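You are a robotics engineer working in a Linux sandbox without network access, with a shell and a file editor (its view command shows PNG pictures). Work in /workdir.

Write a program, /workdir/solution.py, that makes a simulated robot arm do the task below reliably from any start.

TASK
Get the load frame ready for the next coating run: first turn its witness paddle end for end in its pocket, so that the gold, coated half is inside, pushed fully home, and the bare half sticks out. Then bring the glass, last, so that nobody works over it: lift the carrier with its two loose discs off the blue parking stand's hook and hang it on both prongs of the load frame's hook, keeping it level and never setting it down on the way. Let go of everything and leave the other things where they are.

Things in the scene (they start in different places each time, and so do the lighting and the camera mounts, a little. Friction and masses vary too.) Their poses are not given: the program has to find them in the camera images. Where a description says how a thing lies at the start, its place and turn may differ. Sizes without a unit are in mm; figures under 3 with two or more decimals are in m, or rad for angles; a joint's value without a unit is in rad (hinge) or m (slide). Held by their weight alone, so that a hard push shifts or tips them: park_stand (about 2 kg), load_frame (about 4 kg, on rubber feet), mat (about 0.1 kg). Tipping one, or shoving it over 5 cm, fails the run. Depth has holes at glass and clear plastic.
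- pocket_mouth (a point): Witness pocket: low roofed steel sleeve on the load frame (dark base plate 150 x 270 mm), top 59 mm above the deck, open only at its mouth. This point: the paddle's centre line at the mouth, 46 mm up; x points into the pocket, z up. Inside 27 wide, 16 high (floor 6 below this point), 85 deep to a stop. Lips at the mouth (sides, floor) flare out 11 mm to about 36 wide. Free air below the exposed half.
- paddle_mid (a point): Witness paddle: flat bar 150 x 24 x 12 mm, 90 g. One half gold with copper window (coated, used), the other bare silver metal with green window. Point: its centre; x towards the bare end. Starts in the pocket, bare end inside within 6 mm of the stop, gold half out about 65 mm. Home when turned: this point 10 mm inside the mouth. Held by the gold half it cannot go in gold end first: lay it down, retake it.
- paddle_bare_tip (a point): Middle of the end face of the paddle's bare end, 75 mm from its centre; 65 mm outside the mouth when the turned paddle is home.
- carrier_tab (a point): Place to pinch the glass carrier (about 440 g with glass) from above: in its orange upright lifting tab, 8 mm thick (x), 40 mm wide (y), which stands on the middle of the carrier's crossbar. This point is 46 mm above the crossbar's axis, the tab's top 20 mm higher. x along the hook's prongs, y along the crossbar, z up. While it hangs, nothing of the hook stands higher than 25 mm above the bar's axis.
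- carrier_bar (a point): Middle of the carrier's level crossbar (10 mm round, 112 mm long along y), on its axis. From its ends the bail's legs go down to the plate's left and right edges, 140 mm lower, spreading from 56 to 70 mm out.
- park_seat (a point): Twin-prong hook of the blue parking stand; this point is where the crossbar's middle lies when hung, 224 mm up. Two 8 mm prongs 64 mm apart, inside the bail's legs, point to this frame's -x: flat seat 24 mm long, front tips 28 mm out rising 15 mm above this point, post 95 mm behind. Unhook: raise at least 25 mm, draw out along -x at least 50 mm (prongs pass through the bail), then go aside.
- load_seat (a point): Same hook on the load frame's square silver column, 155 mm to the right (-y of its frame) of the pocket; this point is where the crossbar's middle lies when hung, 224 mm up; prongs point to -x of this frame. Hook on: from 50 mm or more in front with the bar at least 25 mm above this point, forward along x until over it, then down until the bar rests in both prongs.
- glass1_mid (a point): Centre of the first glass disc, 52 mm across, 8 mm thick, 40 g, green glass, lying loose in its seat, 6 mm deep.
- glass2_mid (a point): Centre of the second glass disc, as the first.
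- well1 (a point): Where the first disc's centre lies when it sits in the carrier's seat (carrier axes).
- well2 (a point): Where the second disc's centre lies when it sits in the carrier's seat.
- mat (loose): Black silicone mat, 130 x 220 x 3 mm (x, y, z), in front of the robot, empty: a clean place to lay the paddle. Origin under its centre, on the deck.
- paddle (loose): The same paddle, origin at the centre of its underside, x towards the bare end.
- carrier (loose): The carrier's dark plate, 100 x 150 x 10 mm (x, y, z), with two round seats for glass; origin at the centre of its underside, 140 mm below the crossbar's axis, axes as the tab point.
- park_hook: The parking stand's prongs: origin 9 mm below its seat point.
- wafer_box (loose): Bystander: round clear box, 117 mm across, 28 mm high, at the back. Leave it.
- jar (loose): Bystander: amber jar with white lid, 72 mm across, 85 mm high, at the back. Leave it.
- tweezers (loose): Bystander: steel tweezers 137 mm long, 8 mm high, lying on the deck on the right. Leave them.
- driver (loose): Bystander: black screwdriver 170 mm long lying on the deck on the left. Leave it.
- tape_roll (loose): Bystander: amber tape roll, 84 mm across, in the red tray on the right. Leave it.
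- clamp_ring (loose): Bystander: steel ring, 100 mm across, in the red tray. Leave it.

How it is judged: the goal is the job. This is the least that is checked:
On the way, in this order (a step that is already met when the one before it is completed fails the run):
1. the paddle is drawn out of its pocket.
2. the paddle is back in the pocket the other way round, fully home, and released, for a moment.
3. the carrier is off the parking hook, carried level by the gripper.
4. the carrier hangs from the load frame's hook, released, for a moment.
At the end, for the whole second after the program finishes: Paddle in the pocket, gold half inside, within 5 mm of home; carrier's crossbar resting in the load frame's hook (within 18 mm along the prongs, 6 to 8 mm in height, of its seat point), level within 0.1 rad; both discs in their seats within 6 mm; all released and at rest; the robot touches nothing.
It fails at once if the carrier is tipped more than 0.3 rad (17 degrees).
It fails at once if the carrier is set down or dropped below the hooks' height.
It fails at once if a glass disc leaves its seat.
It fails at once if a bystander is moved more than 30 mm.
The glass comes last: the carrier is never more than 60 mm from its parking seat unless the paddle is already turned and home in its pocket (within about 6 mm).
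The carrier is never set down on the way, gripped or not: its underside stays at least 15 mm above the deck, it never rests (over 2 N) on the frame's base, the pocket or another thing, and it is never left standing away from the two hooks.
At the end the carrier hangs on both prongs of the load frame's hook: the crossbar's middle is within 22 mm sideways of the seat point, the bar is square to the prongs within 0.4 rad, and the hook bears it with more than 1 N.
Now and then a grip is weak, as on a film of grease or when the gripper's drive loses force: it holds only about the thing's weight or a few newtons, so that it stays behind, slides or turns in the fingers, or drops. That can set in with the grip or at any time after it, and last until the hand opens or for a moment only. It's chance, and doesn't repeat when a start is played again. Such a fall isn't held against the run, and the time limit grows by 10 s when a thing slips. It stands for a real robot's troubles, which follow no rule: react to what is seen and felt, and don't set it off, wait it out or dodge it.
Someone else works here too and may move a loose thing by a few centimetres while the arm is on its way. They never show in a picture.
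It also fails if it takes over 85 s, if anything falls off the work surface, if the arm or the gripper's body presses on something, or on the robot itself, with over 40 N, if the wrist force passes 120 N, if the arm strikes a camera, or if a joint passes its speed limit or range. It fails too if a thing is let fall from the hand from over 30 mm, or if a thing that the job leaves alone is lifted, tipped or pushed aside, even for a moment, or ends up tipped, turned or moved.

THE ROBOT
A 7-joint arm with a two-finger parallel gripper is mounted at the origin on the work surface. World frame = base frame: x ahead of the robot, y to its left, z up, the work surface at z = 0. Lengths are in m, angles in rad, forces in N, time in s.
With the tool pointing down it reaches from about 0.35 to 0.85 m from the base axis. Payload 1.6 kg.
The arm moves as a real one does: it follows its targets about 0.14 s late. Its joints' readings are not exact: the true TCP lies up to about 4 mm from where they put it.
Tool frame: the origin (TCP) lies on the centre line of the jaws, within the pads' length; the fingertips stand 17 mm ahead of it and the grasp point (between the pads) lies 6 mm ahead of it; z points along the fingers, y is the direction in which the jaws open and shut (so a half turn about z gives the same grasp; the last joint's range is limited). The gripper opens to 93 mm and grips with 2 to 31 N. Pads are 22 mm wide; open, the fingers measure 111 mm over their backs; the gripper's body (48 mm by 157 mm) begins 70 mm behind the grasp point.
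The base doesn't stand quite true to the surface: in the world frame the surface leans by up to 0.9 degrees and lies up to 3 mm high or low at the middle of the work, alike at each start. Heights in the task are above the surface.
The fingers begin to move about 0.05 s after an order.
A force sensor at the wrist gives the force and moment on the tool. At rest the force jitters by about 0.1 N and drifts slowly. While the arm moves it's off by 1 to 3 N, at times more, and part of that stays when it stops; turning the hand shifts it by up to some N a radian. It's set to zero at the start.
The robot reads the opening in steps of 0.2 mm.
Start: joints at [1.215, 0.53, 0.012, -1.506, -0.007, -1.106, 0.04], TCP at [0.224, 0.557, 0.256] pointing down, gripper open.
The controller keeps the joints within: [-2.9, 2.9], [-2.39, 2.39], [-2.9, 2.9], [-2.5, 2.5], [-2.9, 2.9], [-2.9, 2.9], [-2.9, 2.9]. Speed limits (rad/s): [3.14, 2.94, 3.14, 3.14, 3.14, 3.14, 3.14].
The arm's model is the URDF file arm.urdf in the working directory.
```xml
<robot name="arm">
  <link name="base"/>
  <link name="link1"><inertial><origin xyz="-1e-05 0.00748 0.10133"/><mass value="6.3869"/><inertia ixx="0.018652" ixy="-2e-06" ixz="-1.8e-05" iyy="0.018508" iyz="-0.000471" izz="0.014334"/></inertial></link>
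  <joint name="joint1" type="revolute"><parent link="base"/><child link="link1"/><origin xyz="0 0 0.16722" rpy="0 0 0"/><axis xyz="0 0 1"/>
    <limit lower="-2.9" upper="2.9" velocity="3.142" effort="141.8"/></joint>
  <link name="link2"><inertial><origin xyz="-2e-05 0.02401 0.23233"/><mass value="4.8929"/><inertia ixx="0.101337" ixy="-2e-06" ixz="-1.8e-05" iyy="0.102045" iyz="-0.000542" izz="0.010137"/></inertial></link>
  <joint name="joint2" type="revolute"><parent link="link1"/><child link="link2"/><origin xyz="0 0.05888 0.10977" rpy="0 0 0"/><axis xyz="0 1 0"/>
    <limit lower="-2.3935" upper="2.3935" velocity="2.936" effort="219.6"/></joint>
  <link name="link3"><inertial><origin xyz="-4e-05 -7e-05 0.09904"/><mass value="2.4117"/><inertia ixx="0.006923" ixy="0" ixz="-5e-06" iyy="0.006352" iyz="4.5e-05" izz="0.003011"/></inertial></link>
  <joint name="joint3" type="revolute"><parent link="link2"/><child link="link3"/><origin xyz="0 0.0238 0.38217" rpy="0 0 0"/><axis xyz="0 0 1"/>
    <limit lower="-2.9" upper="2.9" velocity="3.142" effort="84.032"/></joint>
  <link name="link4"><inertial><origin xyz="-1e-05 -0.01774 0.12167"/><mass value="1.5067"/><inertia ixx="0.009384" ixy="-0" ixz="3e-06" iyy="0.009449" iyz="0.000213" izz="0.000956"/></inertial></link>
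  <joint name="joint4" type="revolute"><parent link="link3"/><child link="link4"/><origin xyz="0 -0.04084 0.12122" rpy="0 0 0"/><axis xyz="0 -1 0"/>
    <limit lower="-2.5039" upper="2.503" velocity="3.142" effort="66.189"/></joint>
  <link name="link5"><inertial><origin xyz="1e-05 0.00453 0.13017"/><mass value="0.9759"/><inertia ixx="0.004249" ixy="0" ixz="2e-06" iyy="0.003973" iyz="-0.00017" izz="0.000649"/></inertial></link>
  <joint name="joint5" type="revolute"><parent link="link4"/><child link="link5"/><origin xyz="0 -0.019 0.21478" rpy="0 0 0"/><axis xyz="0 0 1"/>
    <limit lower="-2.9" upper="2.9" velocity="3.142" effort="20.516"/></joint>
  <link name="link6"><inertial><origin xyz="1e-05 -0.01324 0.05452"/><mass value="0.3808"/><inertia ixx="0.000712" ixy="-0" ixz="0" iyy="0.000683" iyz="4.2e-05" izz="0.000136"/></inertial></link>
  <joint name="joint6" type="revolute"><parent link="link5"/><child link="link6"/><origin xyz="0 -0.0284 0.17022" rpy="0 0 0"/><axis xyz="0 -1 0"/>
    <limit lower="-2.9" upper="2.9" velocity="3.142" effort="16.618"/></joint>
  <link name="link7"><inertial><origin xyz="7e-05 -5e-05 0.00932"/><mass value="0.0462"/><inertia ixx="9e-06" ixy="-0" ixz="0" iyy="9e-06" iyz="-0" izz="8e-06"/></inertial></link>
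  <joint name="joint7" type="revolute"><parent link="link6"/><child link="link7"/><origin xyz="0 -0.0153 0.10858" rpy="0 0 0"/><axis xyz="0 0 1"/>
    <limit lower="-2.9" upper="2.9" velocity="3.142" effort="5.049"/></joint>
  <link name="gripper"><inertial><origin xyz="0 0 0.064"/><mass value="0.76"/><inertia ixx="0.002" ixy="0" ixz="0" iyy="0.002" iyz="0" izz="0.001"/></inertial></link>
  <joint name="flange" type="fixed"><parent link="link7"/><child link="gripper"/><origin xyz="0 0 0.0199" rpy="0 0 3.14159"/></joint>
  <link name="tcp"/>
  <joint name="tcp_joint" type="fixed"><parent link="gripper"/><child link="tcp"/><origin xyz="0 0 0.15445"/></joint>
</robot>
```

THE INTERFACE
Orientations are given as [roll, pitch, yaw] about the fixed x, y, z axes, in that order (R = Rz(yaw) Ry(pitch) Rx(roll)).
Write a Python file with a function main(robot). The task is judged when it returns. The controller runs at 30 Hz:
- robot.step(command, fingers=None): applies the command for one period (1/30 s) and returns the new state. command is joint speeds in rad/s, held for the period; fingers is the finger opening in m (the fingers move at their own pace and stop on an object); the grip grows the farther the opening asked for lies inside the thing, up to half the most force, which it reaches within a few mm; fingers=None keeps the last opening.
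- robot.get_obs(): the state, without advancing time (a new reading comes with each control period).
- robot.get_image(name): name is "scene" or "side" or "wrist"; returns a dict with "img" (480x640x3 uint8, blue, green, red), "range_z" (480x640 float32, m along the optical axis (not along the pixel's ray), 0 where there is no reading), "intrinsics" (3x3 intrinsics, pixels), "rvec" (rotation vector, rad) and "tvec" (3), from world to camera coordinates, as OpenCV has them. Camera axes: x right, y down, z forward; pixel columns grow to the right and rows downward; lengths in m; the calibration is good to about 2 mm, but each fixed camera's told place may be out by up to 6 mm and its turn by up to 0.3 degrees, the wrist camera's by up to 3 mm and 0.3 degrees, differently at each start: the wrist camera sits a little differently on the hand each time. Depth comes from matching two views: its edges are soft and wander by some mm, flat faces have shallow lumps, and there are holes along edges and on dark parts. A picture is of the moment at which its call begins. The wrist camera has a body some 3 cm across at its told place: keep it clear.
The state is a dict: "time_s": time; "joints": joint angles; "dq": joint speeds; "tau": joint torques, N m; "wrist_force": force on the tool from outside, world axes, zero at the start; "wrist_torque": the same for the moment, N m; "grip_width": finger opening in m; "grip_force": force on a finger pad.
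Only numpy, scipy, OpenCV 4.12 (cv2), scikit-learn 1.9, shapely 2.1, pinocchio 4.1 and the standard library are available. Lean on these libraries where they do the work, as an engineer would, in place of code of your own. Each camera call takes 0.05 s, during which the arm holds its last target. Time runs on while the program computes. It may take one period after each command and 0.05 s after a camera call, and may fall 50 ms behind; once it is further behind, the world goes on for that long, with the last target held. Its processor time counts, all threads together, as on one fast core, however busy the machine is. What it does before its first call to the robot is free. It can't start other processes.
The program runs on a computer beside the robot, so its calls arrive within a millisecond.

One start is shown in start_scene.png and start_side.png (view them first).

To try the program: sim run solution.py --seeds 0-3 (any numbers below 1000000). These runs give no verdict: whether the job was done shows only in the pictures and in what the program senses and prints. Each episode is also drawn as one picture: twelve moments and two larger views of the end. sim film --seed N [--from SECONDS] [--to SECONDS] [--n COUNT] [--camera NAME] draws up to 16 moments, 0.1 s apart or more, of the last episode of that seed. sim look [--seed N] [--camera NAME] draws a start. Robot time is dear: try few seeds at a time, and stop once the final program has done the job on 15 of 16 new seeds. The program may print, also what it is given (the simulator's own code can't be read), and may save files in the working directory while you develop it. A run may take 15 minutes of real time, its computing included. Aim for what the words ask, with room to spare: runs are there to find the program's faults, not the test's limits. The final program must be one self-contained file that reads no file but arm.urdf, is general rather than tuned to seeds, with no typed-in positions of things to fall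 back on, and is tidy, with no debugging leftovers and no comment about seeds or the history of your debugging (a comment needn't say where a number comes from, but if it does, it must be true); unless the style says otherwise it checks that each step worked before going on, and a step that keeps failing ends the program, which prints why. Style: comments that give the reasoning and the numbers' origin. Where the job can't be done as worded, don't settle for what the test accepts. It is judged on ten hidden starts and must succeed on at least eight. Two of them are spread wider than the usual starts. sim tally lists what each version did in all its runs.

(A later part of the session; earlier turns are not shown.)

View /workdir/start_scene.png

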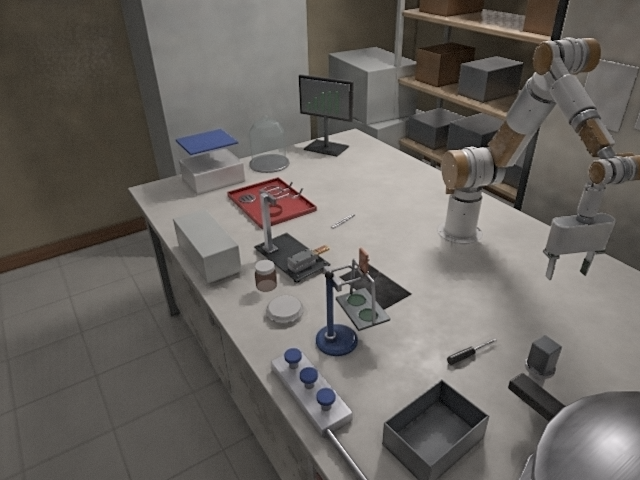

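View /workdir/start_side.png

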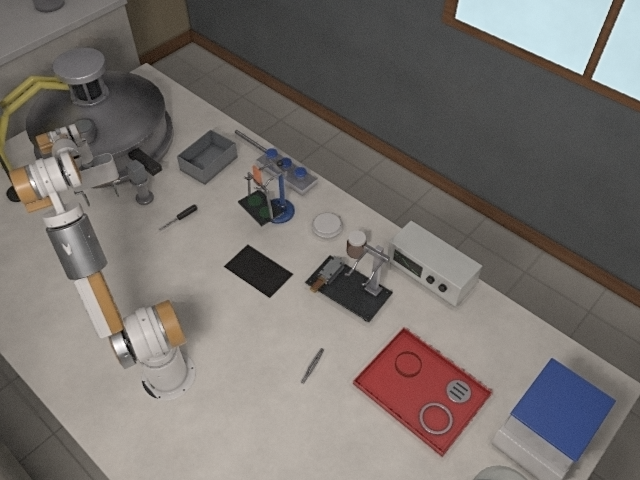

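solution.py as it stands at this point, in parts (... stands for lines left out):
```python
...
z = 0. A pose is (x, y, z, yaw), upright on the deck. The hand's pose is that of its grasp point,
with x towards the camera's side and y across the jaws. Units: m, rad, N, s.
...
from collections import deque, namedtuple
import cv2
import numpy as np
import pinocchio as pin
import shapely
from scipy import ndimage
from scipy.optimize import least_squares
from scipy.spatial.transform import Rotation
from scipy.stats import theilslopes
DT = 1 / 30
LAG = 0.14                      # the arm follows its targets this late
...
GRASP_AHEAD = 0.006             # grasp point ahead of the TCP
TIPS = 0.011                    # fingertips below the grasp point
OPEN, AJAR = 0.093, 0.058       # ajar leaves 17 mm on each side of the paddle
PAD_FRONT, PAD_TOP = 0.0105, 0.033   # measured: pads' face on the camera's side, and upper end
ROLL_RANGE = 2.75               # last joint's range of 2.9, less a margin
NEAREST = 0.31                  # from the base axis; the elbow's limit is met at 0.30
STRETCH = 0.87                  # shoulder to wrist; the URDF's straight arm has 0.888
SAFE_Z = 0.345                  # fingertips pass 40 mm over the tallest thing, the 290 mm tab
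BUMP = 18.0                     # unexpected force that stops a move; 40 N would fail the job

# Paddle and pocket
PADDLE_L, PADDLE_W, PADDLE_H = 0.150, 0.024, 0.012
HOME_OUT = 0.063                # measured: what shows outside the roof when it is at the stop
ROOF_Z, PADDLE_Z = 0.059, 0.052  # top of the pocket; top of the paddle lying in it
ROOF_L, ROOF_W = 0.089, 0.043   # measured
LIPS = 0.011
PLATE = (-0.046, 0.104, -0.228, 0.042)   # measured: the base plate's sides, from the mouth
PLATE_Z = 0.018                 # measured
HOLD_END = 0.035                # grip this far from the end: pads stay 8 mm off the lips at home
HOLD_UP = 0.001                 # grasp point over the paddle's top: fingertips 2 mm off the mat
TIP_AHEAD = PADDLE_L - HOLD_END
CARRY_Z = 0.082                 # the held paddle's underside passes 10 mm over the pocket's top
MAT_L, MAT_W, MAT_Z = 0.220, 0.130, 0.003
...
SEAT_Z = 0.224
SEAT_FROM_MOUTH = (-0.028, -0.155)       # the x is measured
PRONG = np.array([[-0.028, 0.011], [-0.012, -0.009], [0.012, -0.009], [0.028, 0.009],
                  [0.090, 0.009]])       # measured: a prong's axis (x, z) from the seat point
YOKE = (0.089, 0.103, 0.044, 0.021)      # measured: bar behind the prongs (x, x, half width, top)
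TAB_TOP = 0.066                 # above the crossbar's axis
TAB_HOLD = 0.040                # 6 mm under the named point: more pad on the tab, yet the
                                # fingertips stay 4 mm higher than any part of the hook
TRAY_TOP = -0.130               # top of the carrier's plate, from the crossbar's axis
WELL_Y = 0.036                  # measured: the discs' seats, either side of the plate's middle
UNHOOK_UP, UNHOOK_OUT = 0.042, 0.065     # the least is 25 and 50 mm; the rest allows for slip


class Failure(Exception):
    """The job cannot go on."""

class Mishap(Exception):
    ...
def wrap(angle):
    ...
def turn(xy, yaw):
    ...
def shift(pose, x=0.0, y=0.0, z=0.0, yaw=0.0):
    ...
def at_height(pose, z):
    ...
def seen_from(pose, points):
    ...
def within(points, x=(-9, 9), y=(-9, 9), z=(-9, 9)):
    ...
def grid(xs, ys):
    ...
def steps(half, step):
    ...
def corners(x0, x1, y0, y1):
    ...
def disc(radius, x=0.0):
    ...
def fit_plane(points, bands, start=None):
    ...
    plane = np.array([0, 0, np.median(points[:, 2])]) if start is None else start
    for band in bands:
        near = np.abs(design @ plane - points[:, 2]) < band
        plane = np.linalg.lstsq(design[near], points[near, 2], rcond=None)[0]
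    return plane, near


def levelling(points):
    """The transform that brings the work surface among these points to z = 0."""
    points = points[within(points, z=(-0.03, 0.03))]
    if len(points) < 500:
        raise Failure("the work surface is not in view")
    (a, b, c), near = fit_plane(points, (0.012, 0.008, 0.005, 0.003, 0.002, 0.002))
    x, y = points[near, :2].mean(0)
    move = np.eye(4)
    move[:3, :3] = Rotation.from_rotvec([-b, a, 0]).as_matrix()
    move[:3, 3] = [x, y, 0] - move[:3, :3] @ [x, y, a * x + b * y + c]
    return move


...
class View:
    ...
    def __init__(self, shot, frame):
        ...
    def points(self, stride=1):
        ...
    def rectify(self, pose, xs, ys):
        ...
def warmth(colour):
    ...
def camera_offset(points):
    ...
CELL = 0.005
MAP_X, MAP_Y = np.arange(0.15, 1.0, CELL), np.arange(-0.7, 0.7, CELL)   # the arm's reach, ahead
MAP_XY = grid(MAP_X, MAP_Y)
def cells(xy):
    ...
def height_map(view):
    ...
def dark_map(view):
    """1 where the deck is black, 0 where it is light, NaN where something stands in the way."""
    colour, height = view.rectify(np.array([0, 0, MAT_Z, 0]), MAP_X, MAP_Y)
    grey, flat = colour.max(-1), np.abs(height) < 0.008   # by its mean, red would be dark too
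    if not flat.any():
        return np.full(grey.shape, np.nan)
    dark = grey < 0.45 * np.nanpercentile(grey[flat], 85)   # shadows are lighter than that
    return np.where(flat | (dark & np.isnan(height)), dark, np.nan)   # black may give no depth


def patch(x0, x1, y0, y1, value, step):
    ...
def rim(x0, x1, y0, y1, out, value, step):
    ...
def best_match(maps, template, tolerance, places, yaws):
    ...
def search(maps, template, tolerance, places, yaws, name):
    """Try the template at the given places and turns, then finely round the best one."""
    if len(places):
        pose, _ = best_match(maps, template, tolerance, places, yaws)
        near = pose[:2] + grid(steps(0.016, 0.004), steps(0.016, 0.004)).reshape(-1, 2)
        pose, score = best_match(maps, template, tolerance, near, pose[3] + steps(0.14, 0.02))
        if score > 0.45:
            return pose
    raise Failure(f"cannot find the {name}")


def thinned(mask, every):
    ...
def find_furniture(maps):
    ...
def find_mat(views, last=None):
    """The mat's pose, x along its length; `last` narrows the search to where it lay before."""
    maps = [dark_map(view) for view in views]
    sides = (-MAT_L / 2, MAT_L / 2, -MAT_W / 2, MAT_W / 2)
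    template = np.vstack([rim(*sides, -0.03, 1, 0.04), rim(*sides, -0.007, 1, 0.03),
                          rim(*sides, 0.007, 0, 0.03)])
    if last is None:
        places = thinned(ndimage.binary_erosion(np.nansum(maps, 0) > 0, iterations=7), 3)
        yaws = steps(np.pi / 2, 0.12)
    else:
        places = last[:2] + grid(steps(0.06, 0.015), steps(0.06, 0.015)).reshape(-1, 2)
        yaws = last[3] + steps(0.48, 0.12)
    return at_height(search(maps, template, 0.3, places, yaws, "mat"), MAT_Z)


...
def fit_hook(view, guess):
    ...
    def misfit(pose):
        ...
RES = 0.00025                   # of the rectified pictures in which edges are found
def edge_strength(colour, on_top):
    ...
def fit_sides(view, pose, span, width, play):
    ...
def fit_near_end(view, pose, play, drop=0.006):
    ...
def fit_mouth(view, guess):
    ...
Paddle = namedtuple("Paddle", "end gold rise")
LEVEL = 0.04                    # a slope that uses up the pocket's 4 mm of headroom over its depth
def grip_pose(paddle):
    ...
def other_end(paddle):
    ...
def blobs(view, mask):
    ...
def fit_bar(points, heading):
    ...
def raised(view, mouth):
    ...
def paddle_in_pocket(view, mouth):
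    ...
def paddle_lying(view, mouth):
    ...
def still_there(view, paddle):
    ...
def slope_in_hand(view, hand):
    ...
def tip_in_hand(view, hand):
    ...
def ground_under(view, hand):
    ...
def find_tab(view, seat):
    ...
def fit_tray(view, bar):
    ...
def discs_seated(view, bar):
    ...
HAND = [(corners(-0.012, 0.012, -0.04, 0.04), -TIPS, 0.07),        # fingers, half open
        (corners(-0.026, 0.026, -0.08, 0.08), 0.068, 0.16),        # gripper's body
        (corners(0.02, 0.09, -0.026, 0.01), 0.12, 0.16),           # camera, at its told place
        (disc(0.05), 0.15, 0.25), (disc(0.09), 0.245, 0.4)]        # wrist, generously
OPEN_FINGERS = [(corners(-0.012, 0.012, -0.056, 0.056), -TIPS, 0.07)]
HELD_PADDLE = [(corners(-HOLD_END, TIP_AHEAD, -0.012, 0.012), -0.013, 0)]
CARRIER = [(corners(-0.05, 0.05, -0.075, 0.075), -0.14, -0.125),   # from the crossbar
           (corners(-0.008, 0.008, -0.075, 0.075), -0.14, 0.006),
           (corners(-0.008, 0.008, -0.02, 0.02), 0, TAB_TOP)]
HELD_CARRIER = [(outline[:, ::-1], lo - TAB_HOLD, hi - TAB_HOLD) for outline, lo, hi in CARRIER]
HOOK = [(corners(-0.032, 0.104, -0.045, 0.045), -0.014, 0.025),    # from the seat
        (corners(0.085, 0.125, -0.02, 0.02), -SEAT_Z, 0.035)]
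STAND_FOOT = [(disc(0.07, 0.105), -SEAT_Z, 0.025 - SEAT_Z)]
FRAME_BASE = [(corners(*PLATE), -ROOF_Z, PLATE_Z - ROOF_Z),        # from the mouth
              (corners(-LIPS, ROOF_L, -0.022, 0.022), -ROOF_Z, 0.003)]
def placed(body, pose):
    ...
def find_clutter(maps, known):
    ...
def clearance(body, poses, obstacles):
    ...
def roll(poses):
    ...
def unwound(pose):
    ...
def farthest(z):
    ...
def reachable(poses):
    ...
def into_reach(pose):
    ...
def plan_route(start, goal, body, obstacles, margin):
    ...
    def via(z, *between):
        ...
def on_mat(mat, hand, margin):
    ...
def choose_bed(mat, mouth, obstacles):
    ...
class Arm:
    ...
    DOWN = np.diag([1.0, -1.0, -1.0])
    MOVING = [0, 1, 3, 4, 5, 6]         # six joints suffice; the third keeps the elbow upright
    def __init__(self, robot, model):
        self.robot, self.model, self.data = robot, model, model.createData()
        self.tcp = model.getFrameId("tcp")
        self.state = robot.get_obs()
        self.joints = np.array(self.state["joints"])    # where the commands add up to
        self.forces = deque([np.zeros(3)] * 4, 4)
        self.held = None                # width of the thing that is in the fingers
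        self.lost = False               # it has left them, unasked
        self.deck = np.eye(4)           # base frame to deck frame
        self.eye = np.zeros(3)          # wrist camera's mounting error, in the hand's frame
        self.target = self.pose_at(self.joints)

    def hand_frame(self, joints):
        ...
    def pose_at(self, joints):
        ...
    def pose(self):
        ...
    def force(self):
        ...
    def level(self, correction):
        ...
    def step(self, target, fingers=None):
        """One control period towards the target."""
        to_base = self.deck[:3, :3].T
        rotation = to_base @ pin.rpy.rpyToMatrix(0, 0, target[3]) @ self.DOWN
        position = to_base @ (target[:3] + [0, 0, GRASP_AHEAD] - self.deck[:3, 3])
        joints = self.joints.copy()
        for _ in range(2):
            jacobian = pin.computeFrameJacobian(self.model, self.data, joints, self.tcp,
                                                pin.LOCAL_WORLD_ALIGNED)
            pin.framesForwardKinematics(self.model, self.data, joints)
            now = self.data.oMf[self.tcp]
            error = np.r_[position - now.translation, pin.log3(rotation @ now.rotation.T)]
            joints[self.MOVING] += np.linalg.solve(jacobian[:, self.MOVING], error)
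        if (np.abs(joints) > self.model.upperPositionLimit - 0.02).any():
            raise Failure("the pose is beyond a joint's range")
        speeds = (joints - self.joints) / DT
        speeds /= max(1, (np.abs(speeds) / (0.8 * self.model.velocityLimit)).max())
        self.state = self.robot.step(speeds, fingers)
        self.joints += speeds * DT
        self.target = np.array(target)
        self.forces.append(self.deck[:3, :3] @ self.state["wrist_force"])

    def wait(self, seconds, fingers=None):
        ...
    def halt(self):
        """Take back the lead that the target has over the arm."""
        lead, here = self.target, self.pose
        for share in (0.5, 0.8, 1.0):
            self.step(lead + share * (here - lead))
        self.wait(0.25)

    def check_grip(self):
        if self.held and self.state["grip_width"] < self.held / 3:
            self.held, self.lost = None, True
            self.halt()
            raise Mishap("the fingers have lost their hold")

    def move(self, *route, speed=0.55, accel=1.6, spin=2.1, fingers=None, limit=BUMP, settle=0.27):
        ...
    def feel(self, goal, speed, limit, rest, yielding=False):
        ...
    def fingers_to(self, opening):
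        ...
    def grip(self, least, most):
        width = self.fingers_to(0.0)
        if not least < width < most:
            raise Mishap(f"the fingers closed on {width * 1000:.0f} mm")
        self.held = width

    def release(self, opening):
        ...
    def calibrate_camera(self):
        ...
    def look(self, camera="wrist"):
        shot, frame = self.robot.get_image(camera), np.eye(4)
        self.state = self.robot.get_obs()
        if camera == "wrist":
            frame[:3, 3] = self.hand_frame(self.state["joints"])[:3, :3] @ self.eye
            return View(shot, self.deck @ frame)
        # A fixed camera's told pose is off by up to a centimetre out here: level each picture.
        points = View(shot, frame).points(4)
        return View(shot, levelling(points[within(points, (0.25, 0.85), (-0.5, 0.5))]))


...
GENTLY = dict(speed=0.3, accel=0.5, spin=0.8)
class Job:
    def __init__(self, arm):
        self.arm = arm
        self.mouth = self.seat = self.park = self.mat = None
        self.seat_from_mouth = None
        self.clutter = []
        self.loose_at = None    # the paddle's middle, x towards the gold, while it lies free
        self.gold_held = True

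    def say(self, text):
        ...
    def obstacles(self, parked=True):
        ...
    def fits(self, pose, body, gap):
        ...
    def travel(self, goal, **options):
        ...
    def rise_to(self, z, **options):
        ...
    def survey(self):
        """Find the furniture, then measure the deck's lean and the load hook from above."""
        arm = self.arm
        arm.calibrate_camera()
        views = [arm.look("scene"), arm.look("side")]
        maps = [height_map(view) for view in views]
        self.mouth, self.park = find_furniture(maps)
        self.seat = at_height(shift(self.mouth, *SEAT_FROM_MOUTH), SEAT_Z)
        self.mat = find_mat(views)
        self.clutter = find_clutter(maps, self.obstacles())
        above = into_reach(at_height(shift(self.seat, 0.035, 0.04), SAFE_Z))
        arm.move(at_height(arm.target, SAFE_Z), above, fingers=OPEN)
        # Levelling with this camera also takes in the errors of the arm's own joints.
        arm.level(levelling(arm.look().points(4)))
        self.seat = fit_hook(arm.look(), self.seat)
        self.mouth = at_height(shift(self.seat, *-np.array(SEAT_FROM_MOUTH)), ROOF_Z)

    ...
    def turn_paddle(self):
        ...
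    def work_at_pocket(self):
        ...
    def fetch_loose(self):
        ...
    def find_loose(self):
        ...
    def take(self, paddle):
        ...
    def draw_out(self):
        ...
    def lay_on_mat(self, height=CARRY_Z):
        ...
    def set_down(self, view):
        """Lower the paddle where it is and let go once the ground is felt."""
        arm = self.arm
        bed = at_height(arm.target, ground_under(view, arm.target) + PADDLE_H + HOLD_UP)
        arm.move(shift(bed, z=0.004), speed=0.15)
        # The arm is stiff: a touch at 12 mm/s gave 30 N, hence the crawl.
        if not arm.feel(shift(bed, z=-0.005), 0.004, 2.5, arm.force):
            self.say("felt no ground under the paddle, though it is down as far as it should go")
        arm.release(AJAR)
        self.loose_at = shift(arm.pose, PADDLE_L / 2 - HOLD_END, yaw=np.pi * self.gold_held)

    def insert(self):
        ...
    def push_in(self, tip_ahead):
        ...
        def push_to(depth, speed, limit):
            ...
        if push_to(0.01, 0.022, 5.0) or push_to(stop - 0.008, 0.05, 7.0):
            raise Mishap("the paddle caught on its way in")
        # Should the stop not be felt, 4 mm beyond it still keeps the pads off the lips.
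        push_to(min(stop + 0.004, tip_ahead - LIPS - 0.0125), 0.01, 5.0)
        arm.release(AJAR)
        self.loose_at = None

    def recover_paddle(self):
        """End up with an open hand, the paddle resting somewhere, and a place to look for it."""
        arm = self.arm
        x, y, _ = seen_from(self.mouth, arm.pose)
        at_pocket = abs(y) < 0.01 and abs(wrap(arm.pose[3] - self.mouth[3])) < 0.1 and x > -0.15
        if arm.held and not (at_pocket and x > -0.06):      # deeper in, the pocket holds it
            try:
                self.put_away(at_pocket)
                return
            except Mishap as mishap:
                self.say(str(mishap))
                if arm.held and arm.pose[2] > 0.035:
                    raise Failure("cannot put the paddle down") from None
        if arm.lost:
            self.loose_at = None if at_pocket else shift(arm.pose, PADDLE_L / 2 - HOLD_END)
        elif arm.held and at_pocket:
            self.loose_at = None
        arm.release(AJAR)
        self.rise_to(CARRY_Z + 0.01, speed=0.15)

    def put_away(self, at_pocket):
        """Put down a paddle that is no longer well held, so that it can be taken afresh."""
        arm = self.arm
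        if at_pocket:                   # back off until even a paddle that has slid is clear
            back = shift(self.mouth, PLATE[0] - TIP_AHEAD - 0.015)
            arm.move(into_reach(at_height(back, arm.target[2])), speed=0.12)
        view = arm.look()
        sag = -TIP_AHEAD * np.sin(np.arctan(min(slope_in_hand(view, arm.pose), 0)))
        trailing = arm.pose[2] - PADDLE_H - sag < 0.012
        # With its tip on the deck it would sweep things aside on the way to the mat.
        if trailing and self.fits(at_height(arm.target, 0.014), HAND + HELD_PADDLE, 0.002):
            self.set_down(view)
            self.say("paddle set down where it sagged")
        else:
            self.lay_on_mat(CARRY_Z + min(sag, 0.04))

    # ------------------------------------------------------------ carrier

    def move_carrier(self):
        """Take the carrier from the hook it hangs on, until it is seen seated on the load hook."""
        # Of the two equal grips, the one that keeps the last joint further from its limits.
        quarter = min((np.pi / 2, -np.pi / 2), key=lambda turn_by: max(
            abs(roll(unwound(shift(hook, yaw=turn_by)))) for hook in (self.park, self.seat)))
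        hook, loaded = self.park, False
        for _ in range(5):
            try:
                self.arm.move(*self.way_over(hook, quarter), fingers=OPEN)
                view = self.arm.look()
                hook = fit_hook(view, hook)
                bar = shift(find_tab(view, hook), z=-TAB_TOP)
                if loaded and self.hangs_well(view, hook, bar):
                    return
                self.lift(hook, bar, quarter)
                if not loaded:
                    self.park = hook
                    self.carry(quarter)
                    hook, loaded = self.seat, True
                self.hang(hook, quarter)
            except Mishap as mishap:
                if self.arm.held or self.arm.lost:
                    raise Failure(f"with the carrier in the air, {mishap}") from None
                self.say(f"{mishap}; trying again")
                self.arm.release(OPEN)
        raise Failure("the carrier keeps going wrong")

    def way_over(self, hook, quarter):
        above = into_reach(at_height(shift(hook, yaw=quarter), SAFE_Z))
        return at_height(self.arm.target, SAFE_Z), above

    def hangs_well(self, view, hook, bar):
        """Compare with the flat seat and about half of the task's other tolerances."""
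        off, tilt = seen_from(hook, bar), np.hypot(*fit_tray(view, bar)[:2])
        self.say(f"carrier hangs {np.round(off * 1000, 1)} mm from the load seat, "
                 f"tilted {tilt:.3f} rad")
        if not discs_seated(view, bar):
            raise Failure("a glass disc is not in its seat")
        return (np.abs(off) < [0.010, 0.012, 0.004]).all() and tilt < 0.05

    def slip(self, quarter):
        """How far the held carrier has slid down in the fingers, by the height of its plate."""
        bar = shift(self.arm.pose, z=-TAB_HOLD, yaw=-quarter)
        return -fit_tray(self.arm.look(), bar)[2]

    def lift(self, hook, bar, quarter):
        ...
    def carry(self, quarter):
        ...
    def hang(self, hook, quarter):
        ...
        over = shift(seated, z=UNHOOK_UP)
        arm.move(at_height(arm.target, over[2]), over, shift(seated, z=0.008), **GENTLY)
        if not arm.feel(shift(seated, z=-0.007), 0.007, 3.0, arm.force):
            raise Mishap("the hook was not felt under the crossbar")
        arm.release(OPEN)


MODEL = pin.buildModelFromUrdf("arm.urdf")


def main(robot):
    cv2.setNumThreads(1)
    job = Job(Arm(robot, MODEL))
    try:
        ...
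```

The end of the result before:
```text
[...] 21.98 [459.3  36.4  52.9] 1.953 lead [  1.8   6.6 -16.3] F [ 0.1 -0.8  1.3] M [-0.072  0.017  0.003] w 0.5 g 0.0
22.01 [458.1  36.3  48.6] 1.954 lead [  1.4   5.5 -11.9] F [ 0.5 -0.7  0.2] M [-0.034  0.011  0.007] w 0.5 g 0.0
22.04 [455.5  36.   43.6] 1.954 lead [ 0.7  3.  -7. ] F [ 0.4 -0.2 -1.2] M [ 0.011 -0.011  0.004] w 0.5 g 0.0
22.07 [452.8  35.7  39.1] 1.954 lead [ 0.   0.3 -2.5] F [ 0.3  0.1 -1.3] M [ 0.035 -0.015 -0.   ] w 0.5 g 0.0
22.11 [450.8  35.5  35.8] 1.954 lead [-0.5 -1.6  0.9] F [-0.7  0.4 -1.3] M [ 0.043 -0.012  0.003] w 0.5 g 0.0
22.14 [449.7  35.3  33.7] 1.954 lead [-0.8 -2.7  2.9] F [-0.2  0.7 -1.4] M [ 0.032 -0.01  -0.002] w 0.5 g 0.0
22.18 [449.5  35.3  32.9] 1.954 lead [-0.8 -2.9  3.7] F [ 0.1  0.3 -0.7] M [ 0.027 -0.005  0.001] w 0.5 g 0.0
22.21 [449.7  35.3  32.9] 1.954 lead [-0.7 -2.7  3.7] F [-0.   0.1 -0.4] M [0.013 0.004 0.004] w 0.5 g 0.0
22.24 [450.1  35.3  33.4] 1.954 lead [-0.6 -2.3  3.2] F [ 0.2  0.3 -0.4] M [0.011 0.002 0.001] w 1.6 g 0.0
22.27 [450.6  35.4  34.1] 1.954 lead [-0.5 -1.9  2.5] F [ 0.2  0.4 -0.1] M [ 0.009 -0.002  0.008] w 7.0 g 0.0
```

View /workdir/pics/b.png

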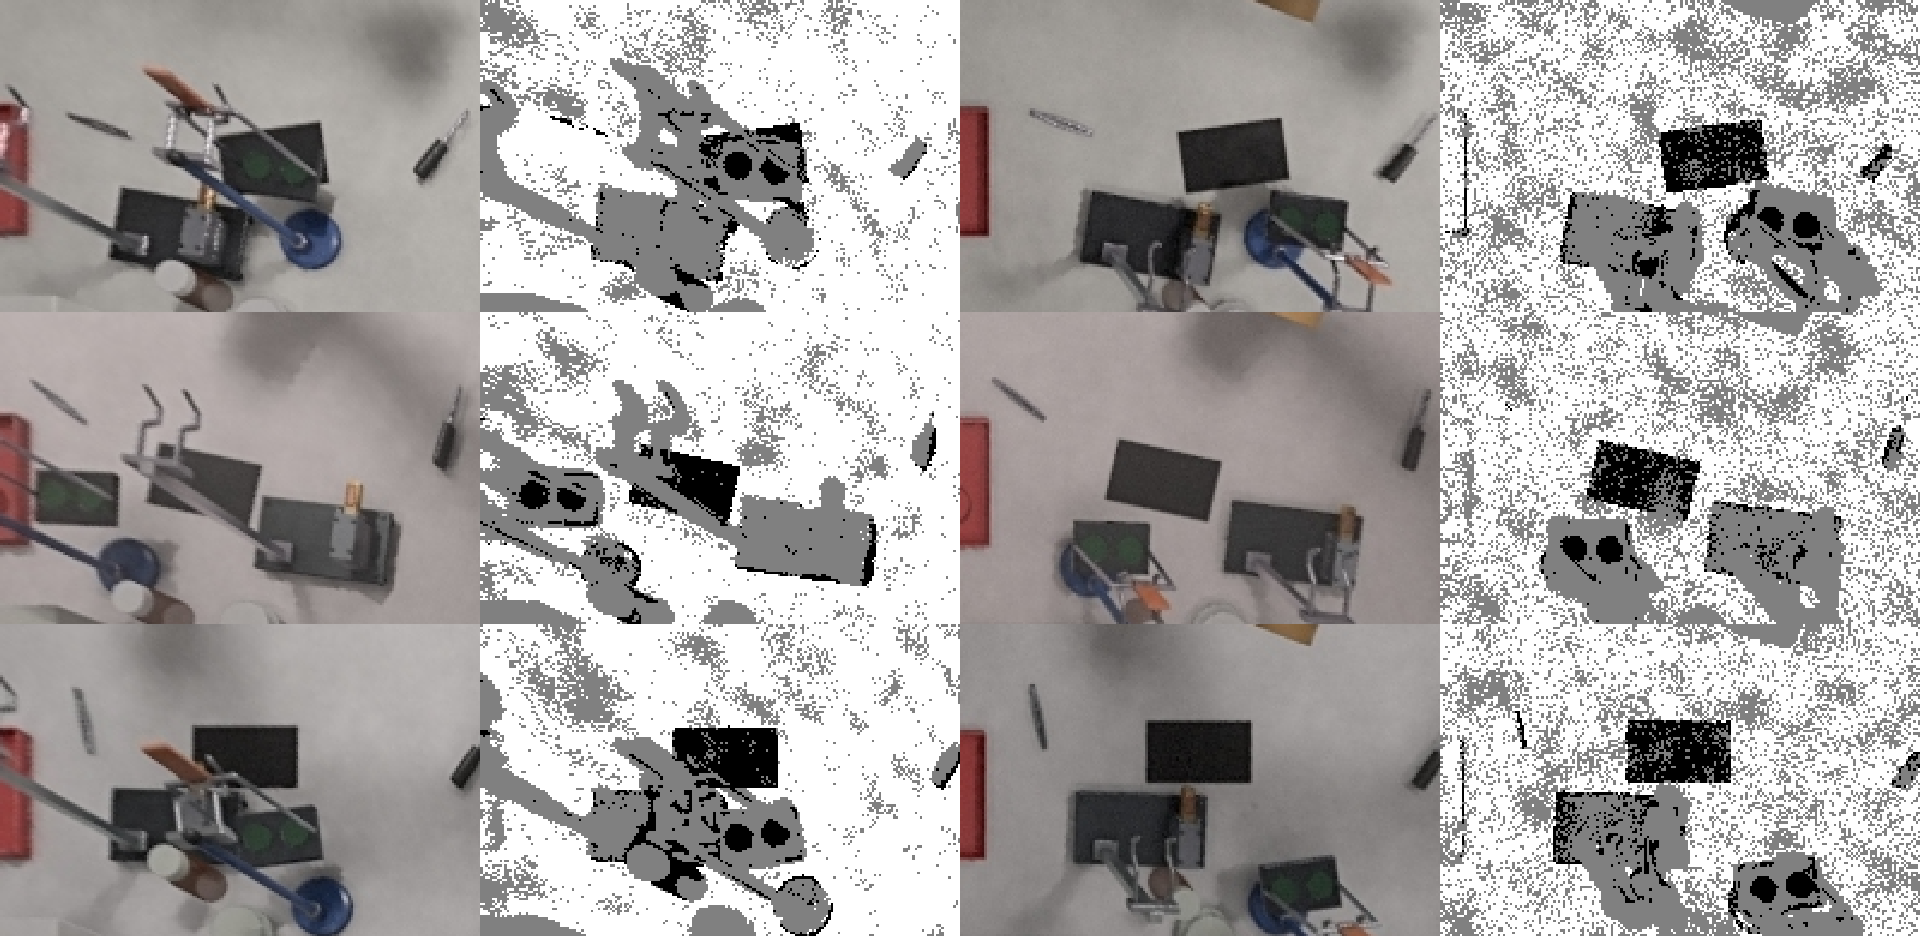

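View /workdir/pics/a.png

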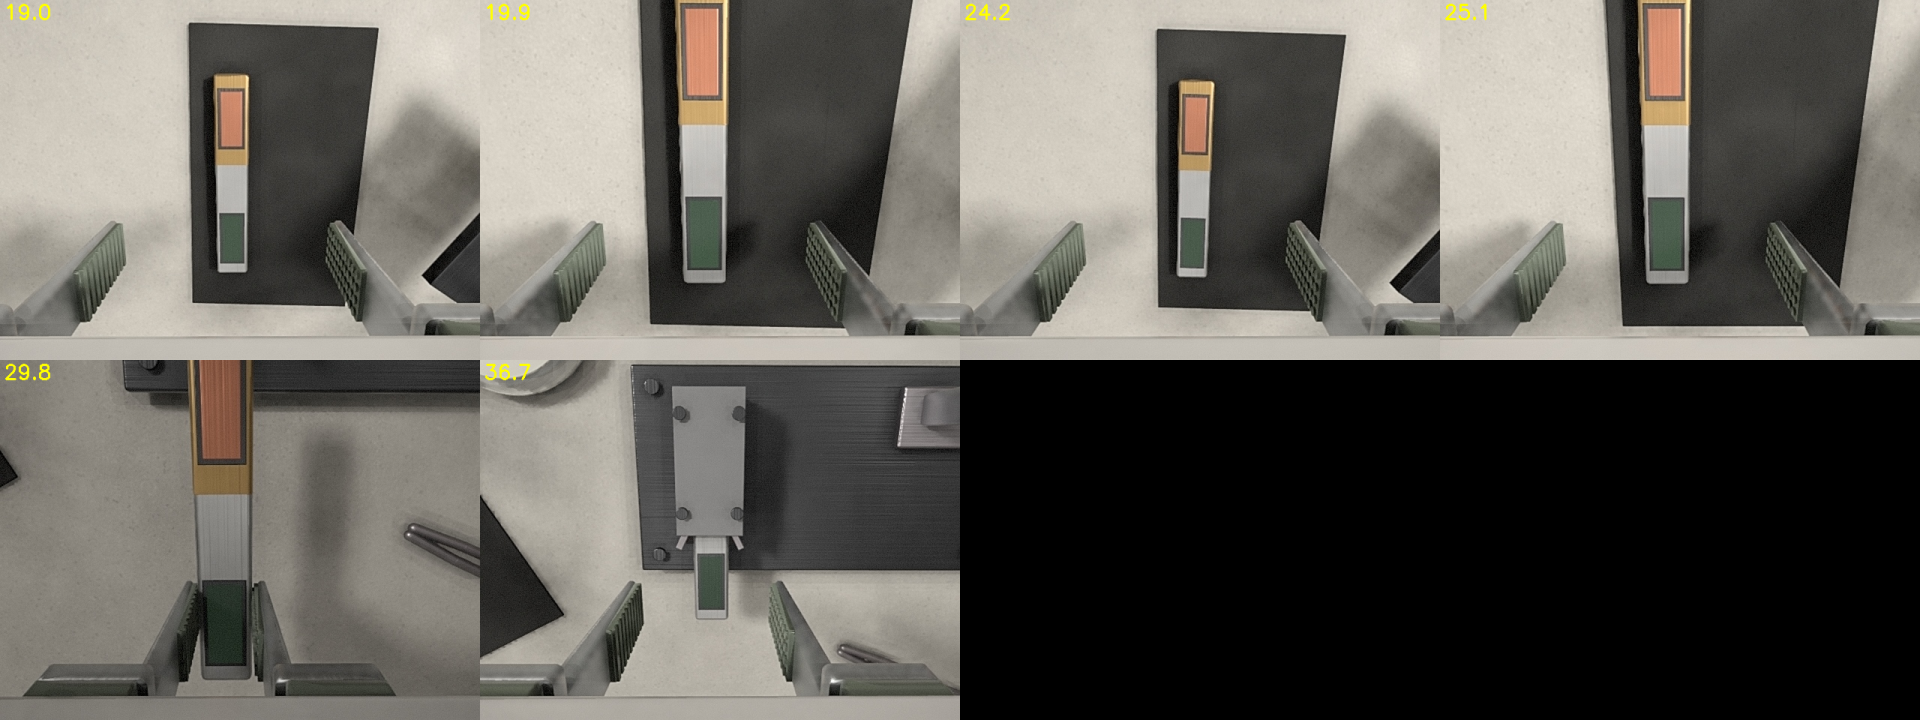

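```bash
cd /workdir; cat > dev/ed.py <<'E'
s=open('/workdir/solution.py').read()
def rep(a,b):
    global s
    assert s.count(a)==1,(s.count(a),a)
    s=s.replace(a,b)
def between(a,b,new):
    global s
    i=s.index(a);j=s.index(b,i);s=s[:i]+new+s[j:]
def save(): open('/workdir/solution.py','w').write(s)
E
python3 - <<'E'
exec(open('dev/ed.py').read())
rep("WELL_Y = 0.036","WELL_Y = 0.034")
rep('''def levelling(points):
    """The transform that brings the work surface among these points to z = 0."""''','''def levelling(points, noise):
    """The transform that brings the work surface among these points to z = 0."""''')
rep("fit_plane(points, (0.012, 0.008, 0.005, 0.003, 0.002, 0.002))","fit_plane(points, np.geomspace(0.014, 2 * noise, 7))")
rep("levelling(arm.look().points(4))","levelling(arm.look().points(4), 0.001)")
rep('''        # A fixed camera's told pose is off by up to a centimetre out here: level each picture.
        points = View(shot, frame).points(4)
        return View(shot, levelling(points[within(points, (0.25, 0.85), (-0.5, 0.5))]))''',
'''        # At 2 m a fixed camera's depth is noisy and its told pose is off by up to a centimetre,
        # so each picture is smoothed and then levelled on the deck that it shows.
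        shot = dict(shot, range_z=cv2.medianBlur(shot["range_z"], 3))
        points = View(shot, frame).points(4)
        return View(shot, levelling(points[within(points, (0.25, 0.85), (-0.5, 0.5))], 0.004))''')
rep("np.abs(height) < 0.008   #","np.abs(height) < 0.011   #")
rep("places = thinned(ndimage.binary_erosion(np.nansum(maps, 0) > 0, iterations=7), 3)","places = thinned(ndimage.uniform_filter(1.0 * (np.nansum(maps, 0) > 0), 15) > 0.4, 3)")
rep('''        pose, score = best_match(maps, template, tolerance, near, pose[3] + steps(0.14, 0.02))
''','''        pose, score = best_match(maps, template, tolerance, near, pose[3] + steps(0.14, 0.02))
''')
rep("BUMP = 18.0 ","FIRM = 11.0                     # a sound grip reads 15.5 N on a pad; under this it is weak\nBUMP = 18.0 ")
between("    def check_grip","    def move(",'''    @property
    def firm(self):
        return max(self.pad_forces) > FIRM

    def check_grip(self):
        if self.held and self.state["grip_width"] < self.held / 3:
            self.held, self.lost, trouble = None, True, "the fingers have lost their hold"
        elif self.held and self.wary and not self.firm:
            self.wary, trouble = False, "the grip has gone weak"
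        else:
            return
        self.wait(0.4)                  # nothing is in the way, so the arm may run out its lag
        raise Mishap(trouble)

''')
rep('''        self.lost = False               # it has left them, unasked
''','''        self.lost = False               # it has left them, unasked
        self.wary = False               # stop as soon as the grip weakens
''')
rep("        self.held = None                # width","        self.pad_forces = deque([0.0], 2)\n        self.held = None                # width")
rep('''@ self.state["wrist_force"])
''','''@ self.state["wrist_force"])
        self.pad_forces.append(self.state["grip_force"])
''')
rep('''        self.held = width
''','''        self.held, self.wary = width, True
''')
between("    def recover_paddle","    def put_away",'''    def recover_paddle(self):
        """End up with an open hand, the paddle resting somewhere, and a place to look for it."""
        arm = self.arm
        x, y, z = seen_from(self.mouth, arm.pose)
        at_pocket = (x > -0.15 and abs(y) < 0.01 and z < 0.005
                     and abs(wrap(arm.pose[3] - self.mouth[3])) < 0.1)
        arm.wary = False
        try:
            if arm.held and at_pocket and -0.1 < x < -0.05:
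                # The tip is inside: slide it on until the pocket can bear the paddle.
                arm.feel(shift(arm.target, -0.045 - x), 0.04, 4.0, arm.force, yielding=True)
            if arm.held and not (at_pocket and seen_from(self.mouth, arm.pose)[0] > -0.07):
                self.put_away(at_pocket)
                return
        except Mishap as mishap:
            self.say(str(mishap))
            if arm.held and arm.pose[2] > 0.035:
                raise Failure("cannot put the paddle down") from None
        if arm.held or arm.lost:
            self.loose_at = None if at_pocket else self.under_hand()
        arm.release(AJAR)
        self.rise_to(CARRY_Z + 0.01, speed=0.15)

    def under_hand(self):
        return shift(self.arm.pose, PADDLE_L / 2 - HOLD_END, yaw=np.pi * self.gold_held)

''')
rep("        self.loose_at = shift(arm.pose, PADDLE_L / 2 - HOLD_END, yaw=np.pi * self.gold_held)\n","        self.loose_at = self.under_hand()\n")
rep('''        if trailing and self.fits(at_height(arm.target, 0.014), HAND + HELD_PADDLE, 0.002):
            self.set_down(view)
            self.say("paddle set down where it sagged")''','''        if ((trailing or on_mat(self.mat, arm.target, 0))
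                and self.fits(at_height(arm.target, 0.014), HAND + HELD_PADDLE, 0.002)):
            self.set_down(view)
            self.say("paddle set down on the spot")''')
between("    def move_carrier","    def hangs_well",'''    def move_carrier(self):
        """Take the carrier from the hook it hangs on, until it is seen seated on the load hook."""
        arm = self.arm
        # Of the two equal grips, the one that keeps the last joint further from its limits.
        self.quarter = min((np.pi / 2, -np.pi / 2), key=lambda yaw: max(
            abs(roll(unwound(shift(hook, yaw=yaw)))) for hook in (self.park, self.seat)))
        hook, loaded, trouble = self.park, False, "it does not settle in the seat"
        for _ in range(5):
            try:
                above = into_reach(at_height(shift(hook, yaw=self.quarter), SAFE_Z))
                arm.move(at_height(arm.target, SAFE_Z), above, fingers=OPEN)
                view = arm.look()
                hook = fit_hook(view, hook)
                bar = shift(find_tab(view, hook), z=-TAB_TOP)
                if loaded and self.hangs_well(view, hook, bar):
                    return
                self.lift(hook, bar)
                if not loaded:
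                    self.park = hook
                    self.unhook()
                    hook, loaded = self.seat, True
                    self.carry()
                self.hang(hook)
            except Mishap as mishap:
                trouble = mishap
                if arm.held:
                    raise Failure(f"with the carrier in the air, {mishap}") from None
                self.say(f"{mishap}; trying again")
                arm.release(OPEN)
        raise Failure(f"the carrier keeps going wrong: {trouble}")

    def over(self, hook, up, out=0.0):
        """The hand's pose that holds the crossbar this far above and in front of the seat."""
        return unwound(shift(hook, -out, 0, TAB_HOLD + up, self.quarter))

''')
between("    def slip(self","MODEL = pin",'''    def slip(self):
        """How far the held carrier has slid down in the fingers, by the height of its plate."""
        bar = shift(self.arm.pose, z=-TAB_HOLD, yaw=-self.quarter)
        return -fit_tray(self.arm.look(), bar)[2]

    def lift(self, hook, bar):
        """Pinch the tab and raise it a little; if the grip fails, the hook is still under it."""
        arm, hold = self.arm, self.over(bar, 0)
        arm.move(at_height(hold, bar[2] + TAB_TOP + TIPS + 0.015), speed=0.2)
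        if np.linalg.norm(find_tab(arm.look(), hook)[:2] - bar[:2]) > 0.004:
            raise Mishap("the carrier has been moved")
        arm.move(hold, speed=0.1, limit=5)
        empty = arm.force[2]
        arm.grip(0.006, 0.010)
        try:
            arm.move(shift(hold, z=0.008), speed=0.04, accel=0.3)
            if empty - arm.force[2] < 2.5 or self.slip() > 0.003:     # it weighs about 4.3 N
                raise Mishap("the carrier slips in the fingers")
            arm.move(at_height(hold, self.over(hook, UNHOOK_UP)[2]), settle=0, **GENTLY)
        except Mishap:
            arm.wary = False
            if arm.held:
                arm.feel(hold, 0.025, 2.5, arm.force)
            arm.release(OPEN)
            raise
        # Away from the seat a sudden stop would only shake a weak grip loose.
        arm.wary = False

    def unhook(self):
        """Draw the carrier off the prongs; it goes back on if the grip is not fit for the trip."""
        self.arm.move(self.over(self.park, UNHOOK_UP, UNHOOK_OUT), settle=0.15, **GENTLY)
        if not self.arm.firm or self.slip() > 0.005:
            self.hang(self.park)
            raise Mishap("the carrier slips in the fingers")

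    def carry(self):
        """Round to the front of the load hook, at one height."""
        route = plan_route(self.arm.target, self.over(self.seat, UNHOOK_UP, UNHOOK_OUT),
                           HAND + HELD_CARRIER, self.obstacles(parked=False), 0.025)
        self.arm.move(*route, **GENTLY)
        self.say("carrier brought to the load hook")

    def hang(self, hook):
        """Over the seat, then down until the hook takes the weight."""
        arm, slip = self.arm, self.slip()
        over = self.over(hook, UNHOOK_UP + slip)
        arm.move(at_height(arm.target, over[2]), over, self.over(hook, 0.008 + slip), **GENTLY)
        felt = arm.feel(self.over(hook, slip - 0.007), 0.007, 3.0, arm.force)
        # After a late slip the hook has the weight already; the plate's height then shows it.
        if not felt and abs(arm.pose[2] - TAB_HOLD - self.slip() - hook[2]) > 0.004:
            raise Mishap("the hook is not under the crossbar")
        arm.release(OPEN)


''')
rep("        self.gold_held = True\n","        self.gold_held = True\n        self.quarter = None     # the hand's yaw from the carrier's\n")
save()
E
cat > dev/coarse.py <<'E'
exec(open('dev/L.py').read())
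import solution as S
bm=S.best_match;sc=[]
def spy(*a):
    r=bm(*a);sc.append(round(float(r[1]),2));return r
S.best_match=spy
for f in sorted(glob.glob('data/r_*'),key=os.path.getmtime):
    D=load(f[7:-4]);s=D['shots'];vs=[view(x)[0] for x in s[1:3]];sc.clear();t=time.process_time()
    maps=[height_map(v) for v in vs];m,p=find_furniture(maps);mat=find_mat(vs);L=s[-1]
    print(f[7:-4],sc[1::2],'%.2f'%(time.process_time()-t),m[[0,1,3]].round(2),p[[0,1,3]].round(2),mat[[0,1,3]].round(2),'|',*[(a-b)[[0,1,3]].round(3) for a,b in((m,L['mouth']),(p,L['park']),(mat,L['mat'])) if b is not None])
E
python3 dev/coarse.py; python3 - <<'E'
exec(open('dev/L.py').read())
D=load(217825766);trace(D,30.6,32.2,2);sheet(D,26,34,cols=2,sc=1)
E
```

View /workdir/pics/a.png

```text
217432834 [0.56, 0.58, 0.86] 0.28 [ 0.53 -0.04  0.05] [0.65 0.16 0.15] [ 0.42 -0.    1.57] | [-0.012  0.009  0.075] [-0.003  0.005 -0.007] [ 0.005 -0.003  3.12 ]
217722447 [0.62, 0.55, 0.82] 0.13 [ 0.61 -0.02 -0.09] [ 0.56  0.17 -0.15] [ 0.48  0.07 -1.43] |
217821101 [0.68, 0.53, 0.82] 0.16 [ 0.62  0.27 -0.17] [ 0.6  -0.23 -0.15] [ 0.5  -0.08  1.37] | [ 0.01   0.003 -0.054] [-0.002  0.004 -0.129] [-0.003  0.008  0.04 ]
217825766 [0.64, 0.51, 0.86] 0.14 [ 0.56  0.31 -0.19] [ 0.67 -0.13 -0.33] [ 0.48 -0.03  1.31] | [-0.002 -0.001 -0.02 ] [-0.007  0.01  -0.275] [ 0.038 -0.053  1.56 ]
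217845024 [0.64, 0.55, 0.9] 0.12 [ 0.51 -0.19 -0.07] [ 0.63  0.14 -0.11] [ 0.47  0.08 -1.25] | [-0.006 -0.001  0.056] [ 0.004 -0.003  0.109] [ 0.    -0.003 -0.04 ]
30.60 [533.3 318.5  59.3] -0.171 lead [ 1.1  0.  -0.1] F [-0.5 -0.1 -2.1] M [ 0.011  0.114 -0.009] w 23.9 g 15.4
30.67 [534.1 318.4  59.2] -0.171 lead [ 1.   0.  -0.1] F [-0.9 -0.3 -1.6] M [ 0.014  0.112 -0.009] w 23.9 g 15.4
30.73 [534.8 318.3  59.2] -0.171 lead [ 0.9  0.  -0. ] F [-0.6 -0.3 -1.7] M [ 0.014  0.119 -0.011] w 23.9 g 15.4
30.80 [535.5 318.1  59.2] -0.171 lead [ 0.9  0.1 -0. ] F [-0.7 -0.4 -1.9] M [ 0.011  0.12  -0.008] w 23.9 g 15.4
30.87 [536.1 318.   59.1] -0.171 lead [ 0.9  0.1 -0. ] F [-0.9 -0.4 -2.1] M [ 0.016  0.127 -0.005] w 23.9 g 15.4
30.93 [536.4 317.9  59.1] -0.171 lead [1.3 0.2 0.1] F [-3.  -0.  -1.2] M [0.098 0.51  0.025] w 23.9 g 15.4
31.00 [536.4 317.9  58.9] -0.171 lead [1.9 0.2 0.2] F [-4.3  0.1 -0.9] M [0.088 0.775 0.012] w 23.9 g 15.4
31.07 [536.5 317.9  58.8] -0.171 lead [2.6 0.1 0.4] F [-6.1 -0.1 -1. ] M [ 0.057  1.059 -0.017] w 23.9 g 15.4
31.13 [536.5 317.9  58.6] -0.171 lead [1.4 0.1 0.4] F [-7.1 -0.2 -0.5] M [ 0.06   1.257 -0.02 ] w 23.9 g 15.4
31.20 [536.5 317.9  58.5] -0.171 lead [-0.  -0.   0.3] F [-6.5 -0.2 -0.4] M [ 0.038  1.14  -0.034] w 23.9 g 15.4
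31.27 [536.5 318.   58.2] -0.172 lead [ 0.  -0.   0.6] F [-4.5 -0.1 -0.6] M [ 0.053  0.784 -0.008] w 23.9 g 15.4
31.33 [536.5 318.   58.2] -0.172 lead [ 0.  -0.1  0.6] F [-4.3 -0.1 -0.6] M [0.057 0.758 0.006] w 23.9 g 15.4
31.40 [536.5 318.   58.3] -0.172 lead [ 0.  -0.1  0.5] F [-4.5  0.1 -0.9] M [ 0.045  0.772 -0.005] w 23.9 g 15.4
31.47 [536.4 318.   58.4] -0.172 lead [ 0.1 -0.1  0.3] F [-4.1 -0.1 -0.8] M [ 0.018  0.74  -0.026] w 23.9 g 15.4
31.53 [537.5 318.   58.7] -0.171 lead [-1.  -0.2  0.1] F [-0.4 -0.2  0.1] M [ 0.035 -0.02  -0.003] w 30.4 g 0.0
31.60 [537.9 317.5  59. ] -0.171 lead [-1.5  0.2 -0.2] F [-0.3 -0.5 -0.1] M [ 0.003 -0.001 -0.007] w 46.8 g 0.0
31.67 [538.  317.4  59.2] -0.171 lead [-1.6  0.3 -0.4] F [-0.3 -0.4  0.1] M [-0.01   0.004 -0.011] w 55.2 g 0.0
31.73 [538.  317.4  59.2] -0.171 lead [-1.6  0.2 -0.4] F [-0.7 -0.3  0.1] M [ 0.006 -0.    -0.01 ] w 57.3 g 0.0
31.80 [538.  317.5  59.2] -0.171 lead [-1.5  0.2 -0.4] F [-0.4 -0.4 -0. ] M [ 0.002  0.004 -0.012] w 57.9 g 0.0
31.87 [537.9 317.6  59.2] -0.171 lead [-1.5  0.1 -0.4] F [-0.5 -0.2  0. ] M [ 0.002  0.002 -0.011] w 58.0 g 0.0
31.93 [537.9 317.7  59.2] -0.171 lead [-1.4 -0.  -0.4] F [-0.4 -0.2 -0.1] M [ 0.002  0.002 -0.012] w 58.0 g 0.0
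32.00 [537.8 317.8  59.2] -0.171 lead [-1.3 -0.1  0.8] F [-0.7 -0.4 -0. ] M [-0.001  0.009 -0.006] w 58.0 g 0.0
32.07 [537.4 317.5  59.9] -0.171 lead [-1.   0.2  6.9] F [-0.3 -0.2 -0.6] M [ 0.014 -0.002 -0.005] w 58.0 g 0.0
32.13 [535.9 316.5  63.4] -0.171 lead [ 0.3  1.5 16.9] F [-0.7 -0.5 -1.3] M [-0.     0.007 -0.007] w 58.0 g 0.0
32.20 [534.9 315.9  72.8] -0.171 lead [ 1.3  2.2 25.5] F [-1.   0.2 -1.6] M [-0.008  0.013 -0.003] w 58.0 g 0.0
```

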